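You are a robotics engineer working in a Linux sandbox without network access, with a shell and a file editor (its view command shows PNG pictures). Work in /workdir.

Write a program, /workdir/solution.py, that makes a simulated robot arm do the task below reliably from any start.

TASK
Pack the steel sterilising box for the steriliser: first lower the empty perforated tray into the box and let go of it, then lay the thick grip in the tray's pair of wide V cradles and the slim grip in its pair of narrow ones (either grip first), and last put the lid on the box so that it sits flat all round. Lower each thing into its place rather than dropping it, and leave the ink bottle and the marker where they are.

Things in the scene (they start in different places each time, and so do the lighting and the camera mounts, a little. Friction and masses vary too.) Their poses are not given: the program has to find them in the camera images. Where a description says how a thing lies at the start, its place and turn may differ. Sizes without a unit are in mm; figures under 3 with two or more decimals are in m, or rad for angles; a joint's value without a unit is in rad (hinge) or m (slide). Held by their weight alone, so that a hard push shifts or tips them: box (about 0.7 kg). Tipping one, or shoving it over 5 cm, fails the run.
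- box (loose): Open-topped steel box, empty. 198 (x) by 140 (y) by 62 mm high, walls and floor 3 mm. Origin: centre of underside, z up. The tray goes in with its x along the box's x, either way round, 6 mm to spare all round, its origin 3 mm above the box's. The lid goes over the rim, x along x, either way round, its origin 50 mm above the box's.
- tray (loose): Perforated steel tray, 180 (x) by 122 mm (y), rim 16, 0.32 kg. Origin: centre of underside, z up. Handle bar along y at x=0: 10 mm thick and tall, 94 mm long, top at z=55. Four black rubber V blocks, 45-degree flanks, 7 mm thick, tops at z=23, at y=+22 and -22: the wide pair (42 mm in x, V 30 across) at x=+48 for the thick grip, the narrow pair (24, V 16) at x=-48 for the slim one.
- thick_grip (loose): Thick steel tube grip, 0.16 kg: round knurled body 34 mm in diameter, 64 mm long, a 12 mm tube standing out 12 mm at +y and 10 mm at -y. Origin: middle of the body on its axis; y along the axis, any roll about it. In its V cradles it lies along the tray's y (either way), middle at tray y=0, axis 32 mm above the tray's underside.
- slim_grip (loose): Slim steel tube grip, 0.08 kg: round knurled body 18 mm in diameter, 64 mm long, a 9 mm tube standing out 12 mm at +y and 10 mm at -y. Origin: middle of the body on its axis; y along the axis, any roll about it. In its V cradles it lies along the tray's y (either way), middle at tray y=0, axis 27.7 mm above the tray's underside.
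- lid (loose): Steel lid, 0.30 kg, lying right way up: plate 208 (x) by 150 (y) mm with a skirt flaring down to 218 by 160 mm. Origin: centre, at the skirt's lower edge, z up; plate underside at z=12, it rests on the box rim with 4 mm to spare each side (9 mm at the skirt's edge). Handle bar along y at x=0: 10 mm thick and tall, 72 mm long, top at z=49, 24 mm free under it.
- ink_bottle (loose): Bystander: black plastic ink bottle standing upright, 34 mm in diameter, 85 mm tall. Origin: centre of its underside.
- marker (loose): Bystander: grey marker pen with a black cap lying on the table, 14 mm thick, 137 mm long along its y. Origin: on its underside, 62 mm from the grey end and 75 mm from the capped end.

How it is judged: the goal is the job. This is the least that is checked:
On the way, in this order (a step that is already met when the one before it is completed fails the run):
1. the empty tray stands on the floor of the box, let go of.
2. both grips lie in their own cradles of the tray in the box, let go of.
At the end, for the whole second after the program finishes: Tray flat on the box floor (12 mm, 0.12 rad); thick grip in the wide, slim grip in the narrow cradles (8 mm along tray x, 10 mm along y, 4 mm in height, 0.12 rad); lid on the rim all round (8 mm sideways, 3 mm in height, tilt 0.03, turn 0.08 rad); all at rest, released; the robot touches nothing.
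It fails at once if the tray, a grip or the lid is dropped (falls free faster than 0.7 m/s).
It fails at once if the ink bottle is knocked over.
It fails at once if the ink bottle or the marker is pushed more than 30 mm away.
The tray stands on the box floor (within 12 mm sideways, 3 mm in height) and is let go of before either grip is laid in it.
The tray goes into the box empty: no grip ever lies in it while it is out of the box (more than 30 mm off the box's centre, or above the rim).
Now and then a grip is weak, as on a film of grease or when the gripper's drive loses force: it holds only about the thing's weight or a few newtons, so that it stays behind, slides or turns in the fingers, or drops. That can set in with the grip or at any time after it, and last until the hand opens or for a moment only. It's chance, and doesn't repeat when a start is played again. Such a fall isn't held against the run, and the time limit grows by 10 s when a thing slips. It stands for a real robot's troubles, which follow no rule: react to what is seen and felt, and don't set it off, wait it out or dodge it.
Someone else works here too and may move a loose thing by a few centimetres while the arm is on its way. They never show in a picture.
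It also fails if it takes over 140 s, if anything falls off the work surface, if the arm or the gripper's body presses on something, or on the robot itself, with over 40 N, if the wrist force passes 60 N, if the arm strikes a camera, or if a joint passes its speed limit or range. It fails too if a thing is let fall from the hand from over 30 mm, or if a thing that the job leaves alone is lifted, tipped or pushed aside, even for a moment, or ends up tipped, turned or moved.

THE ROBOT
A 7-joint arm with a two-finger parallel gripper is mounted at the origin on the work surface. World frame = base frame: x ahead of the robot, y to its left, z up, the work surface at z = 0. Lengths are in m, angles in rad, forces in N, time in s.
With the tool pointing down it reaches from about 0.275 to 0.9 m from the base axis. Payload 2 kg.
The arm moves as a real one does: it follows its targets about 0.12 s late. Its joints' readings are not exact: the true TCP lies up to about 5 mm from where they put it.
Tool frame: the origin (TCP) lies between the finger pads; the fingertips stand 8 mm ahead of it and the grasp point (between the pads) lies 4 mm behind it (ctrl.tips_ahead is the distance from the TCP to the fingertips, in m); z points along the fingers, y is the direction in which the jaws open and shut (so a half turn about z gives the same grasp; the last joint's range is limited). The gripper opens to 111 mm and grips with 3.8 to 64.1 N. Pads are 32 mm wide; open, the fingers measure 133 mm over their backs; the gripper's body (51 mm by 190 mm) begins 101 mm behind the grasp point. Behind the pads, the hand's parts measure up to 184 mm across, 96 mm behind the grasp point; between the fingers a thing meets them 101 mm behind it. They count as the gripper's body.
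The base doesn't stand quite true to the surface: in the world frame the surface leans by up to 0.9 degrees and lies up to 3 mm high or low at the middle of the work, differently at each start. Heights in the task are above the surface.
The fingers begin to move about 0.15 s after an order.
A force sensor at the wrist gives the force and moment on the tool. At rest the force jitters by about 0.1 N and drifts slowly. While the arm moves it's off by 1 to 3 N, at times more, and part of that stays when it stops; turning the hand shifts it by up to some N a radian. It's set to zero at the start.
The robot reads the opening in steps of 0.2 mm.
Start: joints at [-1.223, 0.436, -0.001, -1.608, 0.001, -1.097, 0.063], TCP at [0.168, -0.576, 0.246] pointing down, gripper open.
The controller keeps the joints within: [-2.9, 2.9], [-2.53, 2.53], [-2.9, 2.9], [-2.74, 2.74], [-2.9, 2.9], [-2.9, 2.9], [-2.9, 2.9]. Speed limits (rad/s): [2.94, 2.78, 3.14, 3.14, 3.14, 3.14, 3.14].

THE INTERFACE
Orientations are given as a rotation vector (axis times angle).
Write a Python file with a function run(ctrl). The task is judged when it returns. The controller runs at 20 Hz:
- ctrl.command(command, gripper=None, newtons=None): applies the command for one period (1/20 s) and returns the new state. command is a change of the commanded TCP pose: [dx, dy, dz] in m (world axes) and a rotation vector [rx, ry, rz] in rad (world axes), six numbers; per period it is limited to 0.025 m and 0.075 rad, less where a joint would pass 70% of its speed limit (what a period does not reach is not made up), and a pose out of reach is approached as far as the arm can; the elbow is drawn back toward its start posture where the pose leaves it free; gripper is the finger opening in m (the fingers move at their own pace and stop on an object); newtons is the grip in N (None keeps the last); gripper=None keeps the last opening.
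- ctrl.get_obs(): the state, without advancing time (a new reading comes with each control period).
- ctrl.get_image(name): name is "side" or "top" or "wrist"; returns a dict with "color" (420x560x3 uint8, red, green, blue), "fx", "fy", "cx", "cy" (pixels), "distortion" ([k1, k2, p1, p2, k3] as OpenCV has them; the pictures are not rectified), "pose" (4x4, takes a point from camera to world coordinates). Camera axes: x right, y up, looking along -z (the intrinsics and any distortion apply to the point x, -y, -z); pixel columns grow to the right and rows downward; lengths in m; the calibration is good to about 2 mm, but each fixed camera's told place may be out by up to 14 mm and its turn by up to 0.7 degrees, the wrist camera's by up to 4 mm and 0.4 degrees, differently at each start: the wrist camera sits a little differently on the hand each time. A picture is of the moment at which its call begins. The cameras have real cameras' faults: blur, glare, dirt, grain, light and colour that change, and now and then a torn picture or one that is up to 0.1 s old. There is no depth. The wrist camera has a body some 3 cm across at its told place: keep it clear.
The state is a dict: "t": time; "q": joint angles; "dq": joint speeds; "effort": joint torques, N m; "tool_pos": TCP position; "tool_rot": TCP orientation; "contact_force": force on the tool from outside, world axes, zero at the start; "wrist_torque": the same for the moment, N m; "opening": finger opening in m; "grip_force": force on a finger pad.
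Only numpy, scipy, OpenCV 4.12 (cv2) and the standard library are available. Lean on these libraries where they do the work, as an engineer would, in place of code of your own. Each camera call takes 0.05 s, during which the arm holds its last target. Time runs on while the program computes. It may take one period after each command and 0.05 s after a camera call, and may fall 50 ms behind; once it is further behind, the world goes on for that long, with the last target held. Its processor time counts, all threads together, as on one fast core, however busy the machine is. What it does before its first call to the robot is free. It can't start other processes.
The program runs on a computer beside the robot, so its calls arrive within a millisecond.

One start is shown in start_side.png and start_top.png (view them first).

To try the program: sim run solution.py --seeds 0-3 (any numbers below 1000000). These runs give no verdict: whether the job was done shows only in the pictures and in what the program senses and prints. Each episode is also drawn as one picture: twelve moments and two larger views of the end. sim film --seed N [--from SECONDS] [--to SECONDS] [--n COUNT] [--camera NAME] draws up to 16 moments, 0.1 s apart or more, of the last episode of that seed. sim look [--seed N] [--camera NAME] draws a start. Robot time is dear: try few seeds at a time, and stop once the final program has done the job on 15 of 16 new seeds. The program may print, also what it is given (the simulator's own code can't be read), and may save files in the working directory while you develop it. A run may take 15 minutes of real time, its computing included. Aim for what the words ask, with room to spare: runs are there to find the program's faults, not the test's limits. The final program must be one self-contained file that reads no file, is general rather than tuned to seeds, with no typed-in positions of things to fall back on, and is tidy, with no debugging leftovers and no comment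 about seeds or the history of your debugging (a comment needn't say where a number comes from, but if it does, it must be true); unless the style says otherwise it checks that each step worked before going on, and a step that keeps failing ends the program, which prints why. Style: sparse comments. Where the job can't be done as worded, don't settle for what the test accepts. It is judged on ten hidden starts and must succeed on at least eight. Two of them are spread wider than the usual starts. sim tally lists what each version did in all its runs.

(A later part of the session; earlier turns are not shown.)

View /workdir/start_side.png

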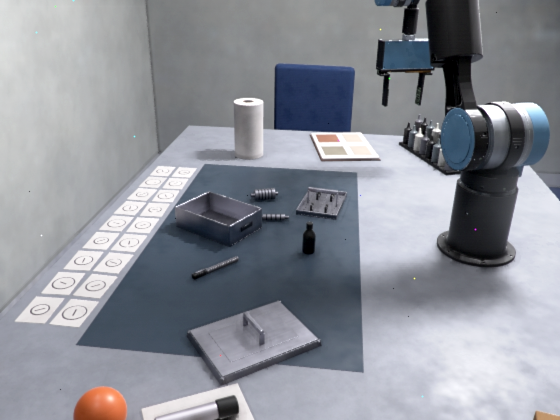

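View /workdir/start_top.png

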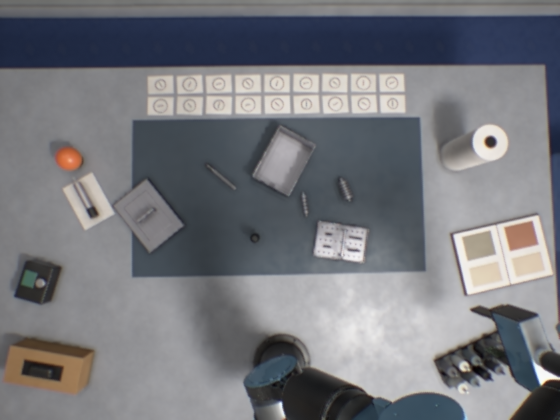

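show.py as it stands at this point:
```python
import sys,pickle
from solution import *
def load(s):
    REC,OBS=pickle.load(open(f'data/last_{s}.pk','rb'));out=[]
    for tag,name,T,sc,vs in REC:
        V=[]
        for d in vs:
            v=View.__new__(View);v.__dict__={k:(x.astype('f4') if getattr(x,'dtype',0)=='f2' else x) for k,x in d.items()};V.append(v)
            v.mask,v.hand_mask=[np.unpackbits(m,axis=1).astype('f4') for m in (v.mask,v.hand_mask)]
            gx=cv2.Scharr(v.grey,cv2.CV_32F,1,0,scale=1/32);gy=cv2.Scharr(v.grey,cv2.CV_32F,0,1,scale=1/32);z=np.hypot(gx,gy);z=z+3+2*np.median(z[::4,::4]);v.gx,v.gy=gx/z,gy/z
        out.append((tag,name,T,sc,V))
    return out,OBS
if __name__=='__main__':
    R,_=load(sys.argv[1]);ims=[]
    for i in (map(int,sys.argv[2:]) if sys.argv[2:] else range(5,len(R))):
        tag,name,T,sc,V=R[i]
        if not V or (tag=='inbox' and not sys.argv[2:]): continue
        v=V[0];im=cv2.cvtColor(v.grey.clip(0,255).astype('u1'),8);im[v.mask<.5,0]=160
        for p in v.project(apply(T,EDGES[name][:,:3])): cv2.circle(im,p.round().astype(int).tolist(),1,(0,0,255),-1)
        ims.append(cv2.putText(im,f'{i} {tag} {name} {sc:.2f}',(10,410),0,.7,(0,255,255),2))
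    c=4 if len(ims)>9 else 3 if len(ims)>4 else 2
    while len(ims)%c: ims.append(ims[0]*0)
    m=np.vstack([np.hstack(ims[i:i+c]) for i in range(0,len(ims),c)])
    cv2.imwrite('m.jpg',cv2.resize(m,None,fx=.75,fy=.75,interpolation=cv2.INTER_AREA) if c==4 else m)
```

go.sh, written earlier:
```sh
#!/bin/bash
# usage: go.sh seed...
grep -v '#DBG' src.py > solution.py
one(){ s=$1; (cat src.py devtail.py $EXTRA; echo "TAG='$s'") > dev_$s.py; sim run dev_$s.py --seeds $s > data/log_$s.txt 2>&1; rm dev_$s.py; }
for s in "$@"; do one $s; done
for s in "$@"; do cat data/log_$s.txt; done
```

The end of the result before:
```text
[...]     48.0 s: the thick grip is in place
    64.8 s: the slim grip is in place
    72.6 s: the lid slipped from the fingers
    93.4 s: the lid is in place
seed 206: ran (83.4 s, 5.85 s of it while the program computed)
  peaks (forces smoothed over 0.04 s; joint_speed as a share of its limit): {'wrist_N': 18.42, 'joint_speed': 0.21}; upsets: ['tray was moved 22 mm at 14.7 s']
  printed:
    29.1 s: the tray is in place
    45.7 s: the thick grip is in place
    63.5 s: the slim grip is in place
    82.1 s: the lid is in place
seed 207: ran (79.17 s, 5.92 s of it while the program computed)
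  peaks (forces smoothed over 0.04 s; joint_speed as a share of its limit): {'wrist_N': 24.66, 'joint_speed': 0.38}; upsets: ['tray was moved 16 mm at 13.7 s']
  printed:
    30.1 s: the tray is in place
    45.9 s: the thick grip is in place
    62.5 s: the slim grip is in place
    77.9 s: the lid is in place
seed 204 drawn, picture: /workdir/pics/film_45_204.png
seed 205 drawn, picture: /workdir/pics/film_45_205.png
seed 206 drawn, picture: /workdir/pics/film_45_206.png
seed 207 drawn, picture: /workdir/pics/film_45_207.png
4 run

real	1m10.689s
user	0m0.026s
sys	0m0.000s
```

```bash
cd /workdir; sim run solution.py --seeds 208-211 | tee data/final_c.txt; sim run solution.py --seeds 212-215 | tee data/final_d.txt
```

```text
seed 208: ran (125.7 s, 8.35 s of it while the program computed)
  peaks (forces smoothed over 0.04 s; joint_speed as a share of its limit): {'wrist_N': 26.18, 'joint_speed': 0.29}
  printed:
    32.1 s: the tray is in place
    49.3 s: the thick grip is in place
    67.4 s: the slim grip is in place
    103.5 s: the lid does not go into its place
    124.4 s: the lid is in place
seed 209: ran (81.24 s, 5.99 s of it while the program computed)
  peaks (forces smoothed over 0.04 s; joint_speed as a share of its limit): {'wrist_N': 20.66, 'joint_speed': 0.38}
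  printed:
    28.9 s: the tray is in place
    45.2 s: the thick grip is in place
    62.9 s: the slim grip is in place
    79.9 s: the lid is in place
seed 210: ran (82.02 s, 5.42 s of it while the program computed)
  peaks (forces smoothed over 0.04 s; joint_speed as a share of its limit): {'wrist_N': 21.05, 'joint_speed': 0.28}; upsets: ['tray was moved 23 mm at 14.1 s']
  printed:
    29.6 s: the tray is in place
    45.5 s: the thick grip is in place
    62.0 s: the slim grip is in place
    80.7 s: the lid is in place
seed 211: ran (78.28 s, 5.68 s of it while the program computed)
  peaks (forces smoothed over 0.04 s; joint_speed as a share of its limit): {'wrist_N': 27.6, 'joint_speed': 0.24}; upsets: ['tray was moved 22 mm at 15.5 s']
  printed:
    30.2 s: the tray is in place
    45.2 s: the thick grip is in place
    60.0 s: the slim grip is in place
    77.0 s: the lid is in place
seed 208 drawn, picture: /workdir/pics/film_49_208.png
seed 209 drawn, picture: /workdir/pics/film_49_209.png
seed 210 drawn, picture: /workdir/pics/film_49_210.png
seed 211 drawn, picture: /workdir/pics/film_49_211.png
4 run
seed 212: ran (129.91 s, 9.56 s of it while the program computed)
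  peaks (forces smoothed over 0.04 s; joint_speed as a share of its limit): {'wrist_N': 26.58, 'joint_speed': 0.38}
  printed:
    31.6 s: the tray is in place
    47.2 s: the thick grip is in place
    64.3 s: the slim grip is in place
    79.9 s: the lid is not in place
    96.2 s: the lid is not in place
    112.4 s: the lid is not in place
    128.6 s: the lid is not in place
    128.6 s: stopped, the lid is not in place after 4 attempts
seed 213: ran (82.8 s, 5.95 s of it while the program computed)
  peaks (forces smoothed over 0.04 s; joint_speed as a share of its limit): {'wrist_N': 20.09, 'joint_speed': 0.35}
  printed:
    29.6 s: the tray is in place
    47.7 s: the thick grip is in place
    61.9 s: the slim grip is in place
    81.5 s: the lid is in place
seed 214: ran (78.7 s, 6.05 s of it while the program computed)
  peaks (forces smoothed over 0.04 s; joint_speed as a share of its limit): {'wrist_N': 15.29, 'joint_speed': 0.32}; upsets: ['tray was moved 24 mm at 13.8 s']
  printed:
    29.8 s: the tray is in place
    47.6 s: the thick grip is in place
    61.9 s: the slim grip is in place
    77.4 s: the lid is in place
seed 215: ran (82.12 s, 6.22 s of it while the program computed)
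  peaks (forces smoothed over 0.04 s; joint_speed as a share of its limit): {'wrist_N': 13.28, 'joint_speed': 0.37}; upsets: ['tray was moved 25 mm at 15.6 s']
  printed:
    31.0 s: the tray is in place
    48.5 s: the thick grip is in place
    64.3 s: the slim grip is in place
    80.8 s: the lid is in place
seed 212 drawn, picture: /workdir/pics/film_53_212.png
seed 213 drawn, picture: /workdir/pics/film_53_213.png
seed 214 drawn, picture: /workdir/pics/film_53_214.png
seed 215 drawn, picture: /workdir/pics/film_53_215.png
4 run
```

```bash
cd /workdir; ./go.sh 208 212 | grep -A32 "slim grip is in place" | grep -v -E "search|closed"; cp data/last_208.pk data/last_208a.pk; cp data/last_212.pk data/last_212a.pk; python3 show.py 208 29 30 31 32; cp m.jpg m1.jpg; python3 show.py 212 29 30 31 32; python3 -c "
import cv2,numpy as np
cv2.imwrite('m.jpg',np.vstack([cv2.imread('m1.jpg'),cv2.imread('m.jpg')]))"
```

View /workdir/m.jpg

```text
    103.7 s: the slim grip is in place
    43 track lid [683.  -58.1  -0.9] yaw 2.785 tilt(0.000 0.000) score 0.70 106.5 [-1.4  4.8  5.2]
    44 track lid [683.1 -58.1  -1.5] yaw 2.789 tilt(0.000 0.000) score 0.66 107.8167 [ 0.1 -0.  -0.6]
    45 hold lid [-0.   0.3 35.6] yaw -1.564 tilt(0.000 0.000) score 0.60 115.275 [-0.5  0.3  0.5] 0.0098 24.9929
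    46 track box [423.6 453.5   2.7] yaw 0.040 tilt(0.000 0.000) score 0.29 115.275 [-0.1 -5.6  0. ]
    47 track box [424.6 459.    2.7] yaw 0.043 tilt(0.000 0.000) score 0.34 120.0667 [ 0.9 -0.2  0. ]
    48 hold lid [-0.1  0.1 35.7] yaw -1.565 tilt(0.000 0.000) score 0.60 122.0833 [-0.1 -0.2  0.1] 0.0098 24.9928
    49 track box [423.7 458.6   2.7] yaw 0.045 tilt(0.000 0.000) score 0.36 122.0833 [-0.9 -0.3  0. ]
       contact 124.9667 0.0878 [-2.2 -0.5 13.7] [-2.4 -1.  13.5]
       seat error [ 0.2 -0.4 -0.5]
    50 verify lid [425.9 458.4  51.9] yaw 0.049 tilt(0.015 -0.004) score 0.69 [ 2.2 -0.3 -0.8] 0.004 0.0157
    128.5 s: the lid is in place
seed 208 drawn, picture: /workdir/pics/film_54_208.png
1 run
seed 212: ran (129.13 s, 9.43 s of it while the program computed)
  peaks (forces smoothed over 0.04 s; joint_speed as a share of its limit): {'wrist_N': 28.9, 'joint_speed': 0.38}
  printed:
    correction [ 2.8 -5.6  2. ]
       flip evidence 7.9395
    5 track tray [ 349.1 -366.5    2.3] yaw -0.774 tilt(0.000 0.000) score 0.71 16.7583 [ 1.9 -1.6  2.3]
    6 track tray [ 349.2 -366.3    1.7] yaw -0.774 tilt(0.000 0.000) score 0.68 18.1 [ 0.1  0.2 -0.6]
    7 hold tray [-0.2 -1.3 37. ] yaw -1.572 tilt(0.000 0.000) score 0.54 24.55 [-0.3 -1.3  0.4] 0.0096 25.0072
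    8 track box [420.  219.1  -0.1] yaw 0.330 tilt(0.000 0.000) score 0.51 24.55 [0.5 2.8 2.2]
       contact 29.075 0.0391 [-4.1  0.4 19.8] [-4.2  0.7 20.1]
       seat error [ 0.3  0.  -0.8]
    9 track box [420.4 217.6  -1.4] yaw 0.333 tilt(0.000 0.000) score 0.78 31.225 [ 0.4 -1.4 -1.3]
--
    64.0 s: the slim grip is in place
    28 track lid [706.4  28.7   4.7] yaw 2.423 tilt(0.000 0.000) score 0.74 66.0083 [2.  1.5 2. ]
    29 track lid [706.4  29.    3.5] yaw 2.424 tilt(0.000 0.000) score 0.68 67.2667 [-0.   0.3 -1.2]
    30 hold lid [ 0.5  1.3 34.2] yaw -1.580 tilt(0.000 0.000) score 0.64 73.325 [0.1 1.3 0. ] 0.0098 24.987
    31 track box [421.3 216.8  -1.4] yaw 0.332 tilt(0.000 0.000) score 0.67 73.325 [0.2 0.3 0. ]
       contact 76.0167 0.0833 [-0.9  0.2  5.1] [-0.6 -0.   5.1]
       seat error [ 0.  -0.1  0.3]
    32 verify lid [422.4 213.9  49.4] yaw -2.816 tilt(-0.063 0.020) score 0.76 [ 0.1 -3.1  0.8] -0.0063 0.0661
    79.5 s: the lid is not in place
    33 recover lid [422.3 214.   49.5] yaw -2.814 tilt(-0.060 0.025) score 0.77 81.6667
    34 track lid [421.4 215.6  50.1] yaw -2.809 tilt(-0.061 0.024) score 0.73 83.5583 [-1.   1.6  0.6]
    35 track lid [420.7 215.7  49. ] yaw -2.810 tilt(-0.061 0.024) score 0.66 84.775 [-0.7  0.1 -1.2]
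    36 hold lid [ 0.3 -1.3 35.3] yaw -1.580 tilt(0.000 0.000) score 0.61 89.5833 [ 0.2 -1.3  0.5] 0.0098 24.9167
    37 track box [421.4 216.8  -1.4] yaw 0.335 tilt(0.000 0.000) score 0.68 89.5833 [ 0.1 -0.   0. ]
       contact 92.3333 0.0841 [0.1 0.8 3.6] [-0.5  0.5  6.1]
       seat error [ 0.1  0.2 -0.4]
    38 verify lid [425.2 214.   49.7] yaw -2.814 tilt(-0.060 0.018) score 0.76 [ 2.7 -3.8  1.1] -0.0071 0.0628
    95.8 s: the lid is not in place
    39 recover lid [425.9 214.1  49.6] yaw 0.326 tilt(-0.020 0.039) score 0.77 98.0333
    40 track lid [425.1 215.6  49.5] yaw 0.332 tilt(-0.021 0.039) score 0.73 99.875 [-0.8  1.5 -0.2]
    41 track lid [424.7 215.9  48.9] yaw 0.333 tilt(-0.021 0.039) score 0.67 101.0833 [-0.5  0.3 -0.6]
    42 hold lid [ 0.6  0.9 34.7] yaw 1.563 tilt(0.000 0.000) score 0.63 105.9 [0.3 0.9 0. ] 0.0098 24.9933
    43 track box [421.4 216.7  -1.4] yaw 0.335 tilt(0.000 0.000) score 0.68 105.9 [-0.  -0.1  0. ]
       contact 108.3417 0.0859 [-0.5  0.6  4.8] [-0.4  0.6  4.8]
       seat error [0.2 0.1 2.2]
    44 verify lid [422.6 214.   49.2] yaw 0.329 tilt(-0.060 0.020) score 0.76 [ 0.2 -3.   0.6] -0.0051 0.0637
    111.8 s: the lid is not in place
    45 recover lid [422.5 214.2  49.6] yaw -2.810 tilt(-0.062 0.024) score 0.77 114.0417
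    46 track lid [421.6 215.7  49.7] yaw -2.804 tilt(-0.062 0.024) score 0.73 116.0167 [-0.9  1.5  0.1]
    47 track lid [420.9 215.9  49. ] yaw -2.805 tilt(-0.062 0.024) score 0.66 117.2333 [-0.7  0.2 -0.7]
```

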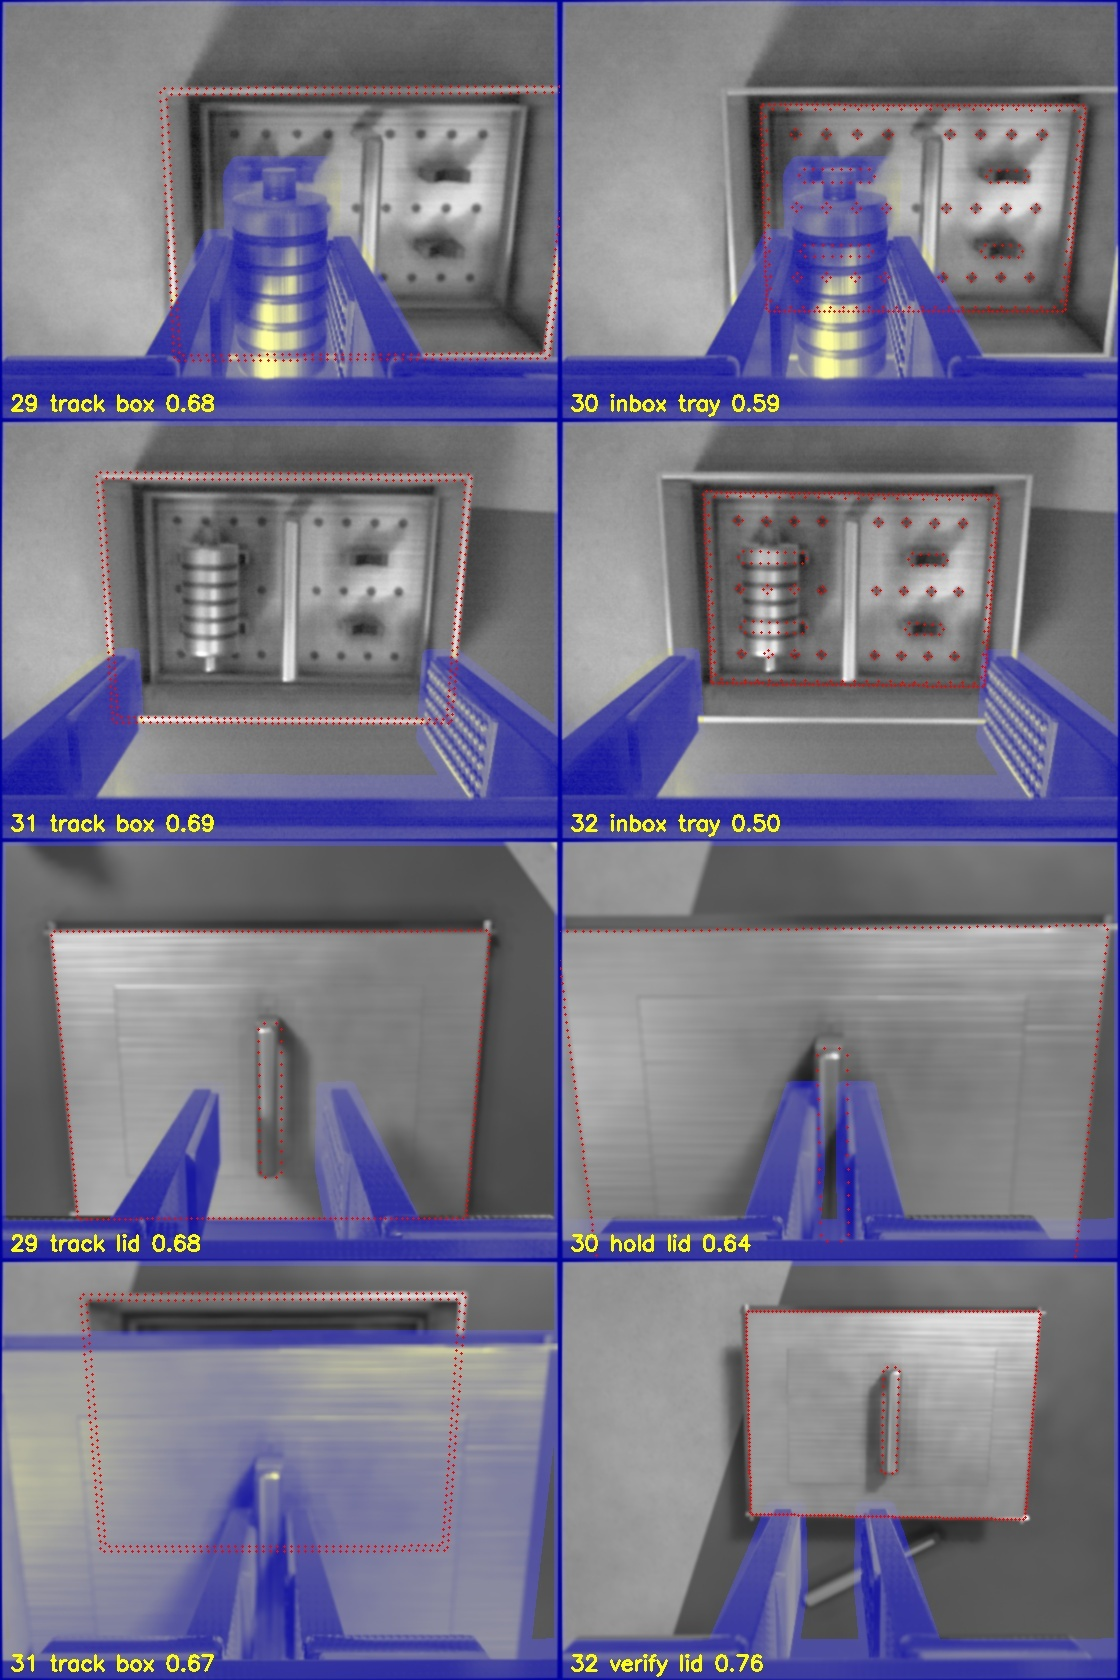

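```bash
cd /workdir; sed -n '1,2p;12,62p' data/log_208.txt | cut -c1-150; python3 - <<'E'
from show import *
for s in ('212a','45','106','108','208a'):
    R,_=load(s)
    for i,(tag,name,T,sc,V) in enumerate(R):
        if tag=='verify' and name=='lid':
            L,ls=refine(V,EDGES['lid'],pose(T[:3,3],yaw_of(T)),(.005,.005,.005,0,0,.03))
            print(s,i,'tilt %.3f free %.2f level %.2f'%(np.arccos(T[2,2]),sc,ls),((L-T)[:3,3]*1000).round(1))
E
python3 show.py 208 8 45 46 47 49 50; sim film --seed 212 --from 77 --to 79 --n 2 --camera side
```

View /workdir/m.jpg

```text
seed 208: ran (129.9 s, 8.3 s of it while the program computed)
  peaks (forces smoothed over 0.04 s; joint_speed as a share of its limit): {'wrist_N': 26.14, 'joint_speed': 0.29}
    6 track tray [ 506.8 -315.2   -1.8] yaw 1.159 tilt(0.000 0.000) score 0.65 18.075 [-0.1  0.2 -0.4]
       closed 20.6 0.0098 25.0004 [ 0.3  0.3 -3.9]
    7 hold tray [-0.6  0.2 37.4] yaw -1.571 tilt(0.000 0.000) score 0.51 25.2 [-0.9  0.2  0.4] 0.0098 25.0001
    8 track box [423.8 459.5   3.9] yaw 0.045 tilt(0.000 0.000) score 0.39 25.2 [-2.7  0.6  3. ]
       contact 29.775 0.0435 [-1.6 -1.4 11.3] [-1.5 -2.6 11.5]
       seat error [ 0.5 -0.1 -0.7]
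    9 track box [423.6 459.1   2.7] yaw 0.043 tilt(0.000 0.000) score 0.69 31.975 [-0.2 -0.3 -1.2]
    10 inbox tray [424.9 459.5   5.7] yaw -3.100 tilt(0.000 0.000) score 0.55 [1.3 0.3 3. ]
       flip evidence 7.4602
    32.0 s: the tray is in place
    11 track thick grip [476.2 -38.7  16.8] yaw 1.382 tilt(0.000 0.000) score 0.34 34.8083 [1.8 0.3 0. ]
    12 track thick grip [476.1 -38.2  16.8] yaw 1.381 tilt(0.000 0.000) score 0.32 36.0667 [-0.1  0.5  0. ]
       contact 39.1833 0.0094 [-1.9  0.5 17.3] [-1.9  0.5 17.5]
       touch error 1.7544
       closed 39.9833 0.0338 10.5087 [ 0.1 -0.8  0.8]
    13 hold thick grip [ 1.9  0.2 -4.1] yaw -1.569 tilt(-0.210 -0.000) score 0.39 43.6833 [ 2.1  0.2 -2.7] 0.0308 52.5197
    14 track box [422.8 459.2   2.7] yaw 0.045 tilt(0.000 0.000) score 0.67 43.6833 [-0.8  0.1  0. ]
    15 inbox tray [424.7 459.5   5.7] yaw -3.099 tilt(0.000 0.000) score 0.58 [1.9 0.2 3. ]
       contact 46.3667 0.0564 [-2.4 -0.3 17.9] [-2.1 -1.1 18.2]
       seat error [ 0.2 -0.8 21.4]
    16 track box [424.2 459.    2.7] yaw 0.042 tilt(0.000 0.000) score 0.69 48.6167 [ 1.4 -0.2  0. ]
    17 hold thick grip [ 1.5  0.3 -4.1] yaw -1.568 tilt(-0.210 -0.000) score 0.36 49.8 [-0.4  0.2  0. ] 0.0306 52.6142
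    18 track box [422.9 458.9   2.7] yaw 0.043 tilt(0.000 0.000) score 0.68 49.8 [-1.3 -0.1  0. ]
    19 inbox tray [425.6 459.1   5.7] yaw -3.101 tilt(0.000 0.000) score 0.57 [2.8 0.1 3. ]
       contact 52.475 0.056 [-1.5 -0.8 13. ] [-1.4 -1.5 13.8]
       seat error [-0.1 -1.2 20.9]
    20 track box [424.1 459.    2.7] yaw 0.043 tilt(0.000 0.000) score 0.70 54.675 [1.2 0.1 0. ]
    21 hold thick grip [ 1.5  0.4 -4.1] yaw -1.568 tilt(-0.210 -0.000) score 0.33 55.8583 [0.  0.1 0. ] 0.0304 52.7584
    22 track box [422.8 458.9   2.7] yaw 0.043 tilt(0.000 0.000) score 0.68 55.8583 [-1.3 -0.1  0. ]
    23 inbox tray [425.8 459.    5.7] yaw -3.105 tilt(0.000 0.000) score 0.57 [3. 0. 3.]
       contact 58.5417 0.0559 [-1.8 -0.3  7.6] [-1.8 -0.5  7.8]
       seat error [-0.  -1.2 20.7]
    24 track box [424.1 459.    2.7] yaw 0.043 tilt(0.000 0.000) score 0.70 60.7417 [1.3 0.1 0. ]
       contact 65.725 0.0325 [-3.2  2.5 26.6] [-2.8  2.5 26.8]
    65.9 s: the thick grip does not go into its place
    25 recover thick grip [474.2 -37.7  14. ] yaw 1.365 tilt(0.000 0.000) score 0.36 69.575
    26 track thick grip [473.6 -35.1  14. ] yaw 1.319 tilt(0.000 0.000) score 0.33 71.5417 [-0.6  2.7  0. ]
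    27 track thick grip [473.1 -35.   14. ] yaw 1.319 tilt(0.000 0.000) score 0.31 72.9 [-0.5  0.1  0. ]
       contact 75.7 0.0094 [-2.2  0.7 22.3] [-2.   0.9 22.3]
       touch error 4.5409
       closed 76.5 0.0336 24.754 [-0.1  1.4  3.1]
    28 hold thick grip [ 1.4 -0.4 -1.3] yaw -1.581 tilt(0.000 0.000) score 0.44 80.25 [ 1.8 -0.4  0. ] 0.0338 24.7544
    29 track box [422.8 459.2   2.7] yaw 0.044 tilt(0.000 0.000) score 0.68 80.25 [-1.3  0.2  0. ]
    30 inbox tray [426.3 459.4   5.7] yaw -3.105 tilt(0.000 0.000) score 0.59 [ 3.5 -0.   3. ]
       contact 83.4167 0.0392 [-1.3 -0.2  5.2] [-1.5 -0.2  5.1]
       seat error [ 0.2 -0.3  2.8]
    31 track box [423.7 459.1   2.7] yaw 0.044 tilt(0.000 0.000) score 0.69 85.8667 [ 0.9 -0.1  0. ]
    32 inbox tray [428.2 459.7   5.7] yaw -3.106 tilt(0.000 0.000) score 0.50 [4.6 0.4 3. ]
    33 verify thick grip [381.7 456.2  37.7] yaw -3.096 tilt(0.000 0.000) score 0.40 [-1.4  1.8  0. ] 0.01 0.0
    85.9 s: the thick grip is in place
    34 track slim grip [549.9 234.4  10.2] yaw 0.934 tilt(0.000 0.000) score 0.34 89.1917 [-1.1  1.4  0. ]
212a 32 tilt 0.066 free 0.76 level 0.75 [0.6 0.4 0.2]
212a 38 tilt 0.063 free 0.76 level 0.75 [0.6 0.4 0.2]
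212a 44 tilt 0.064 free 0.76 level 0.75 [0.6 0.4 0.4]
212a 50 tilt 0.063 free 0.76 level 0.75 [0.6 0.4 0.3]
45 32 tilt 0.118 free 0.71 level 0.63 [-0.4  1.7 -3.3]
45 38 tilt 0.040 free 0.71 level 0.70 [-0.5 -0.3  0.3]
106 32 tilt 0.036 free 0.80 level 0.80 [ 0.7 -0.1  0.1]
108 32 tilt 0.036 free 0.78 level 0.77 [ 0.6 -0.1 -0.2]
208a 50 tilt 0.016 free 0.69 level 0.68 [-0.2 -0.  -0.1]
picture: /workdir/pics/part_2_212.png
```

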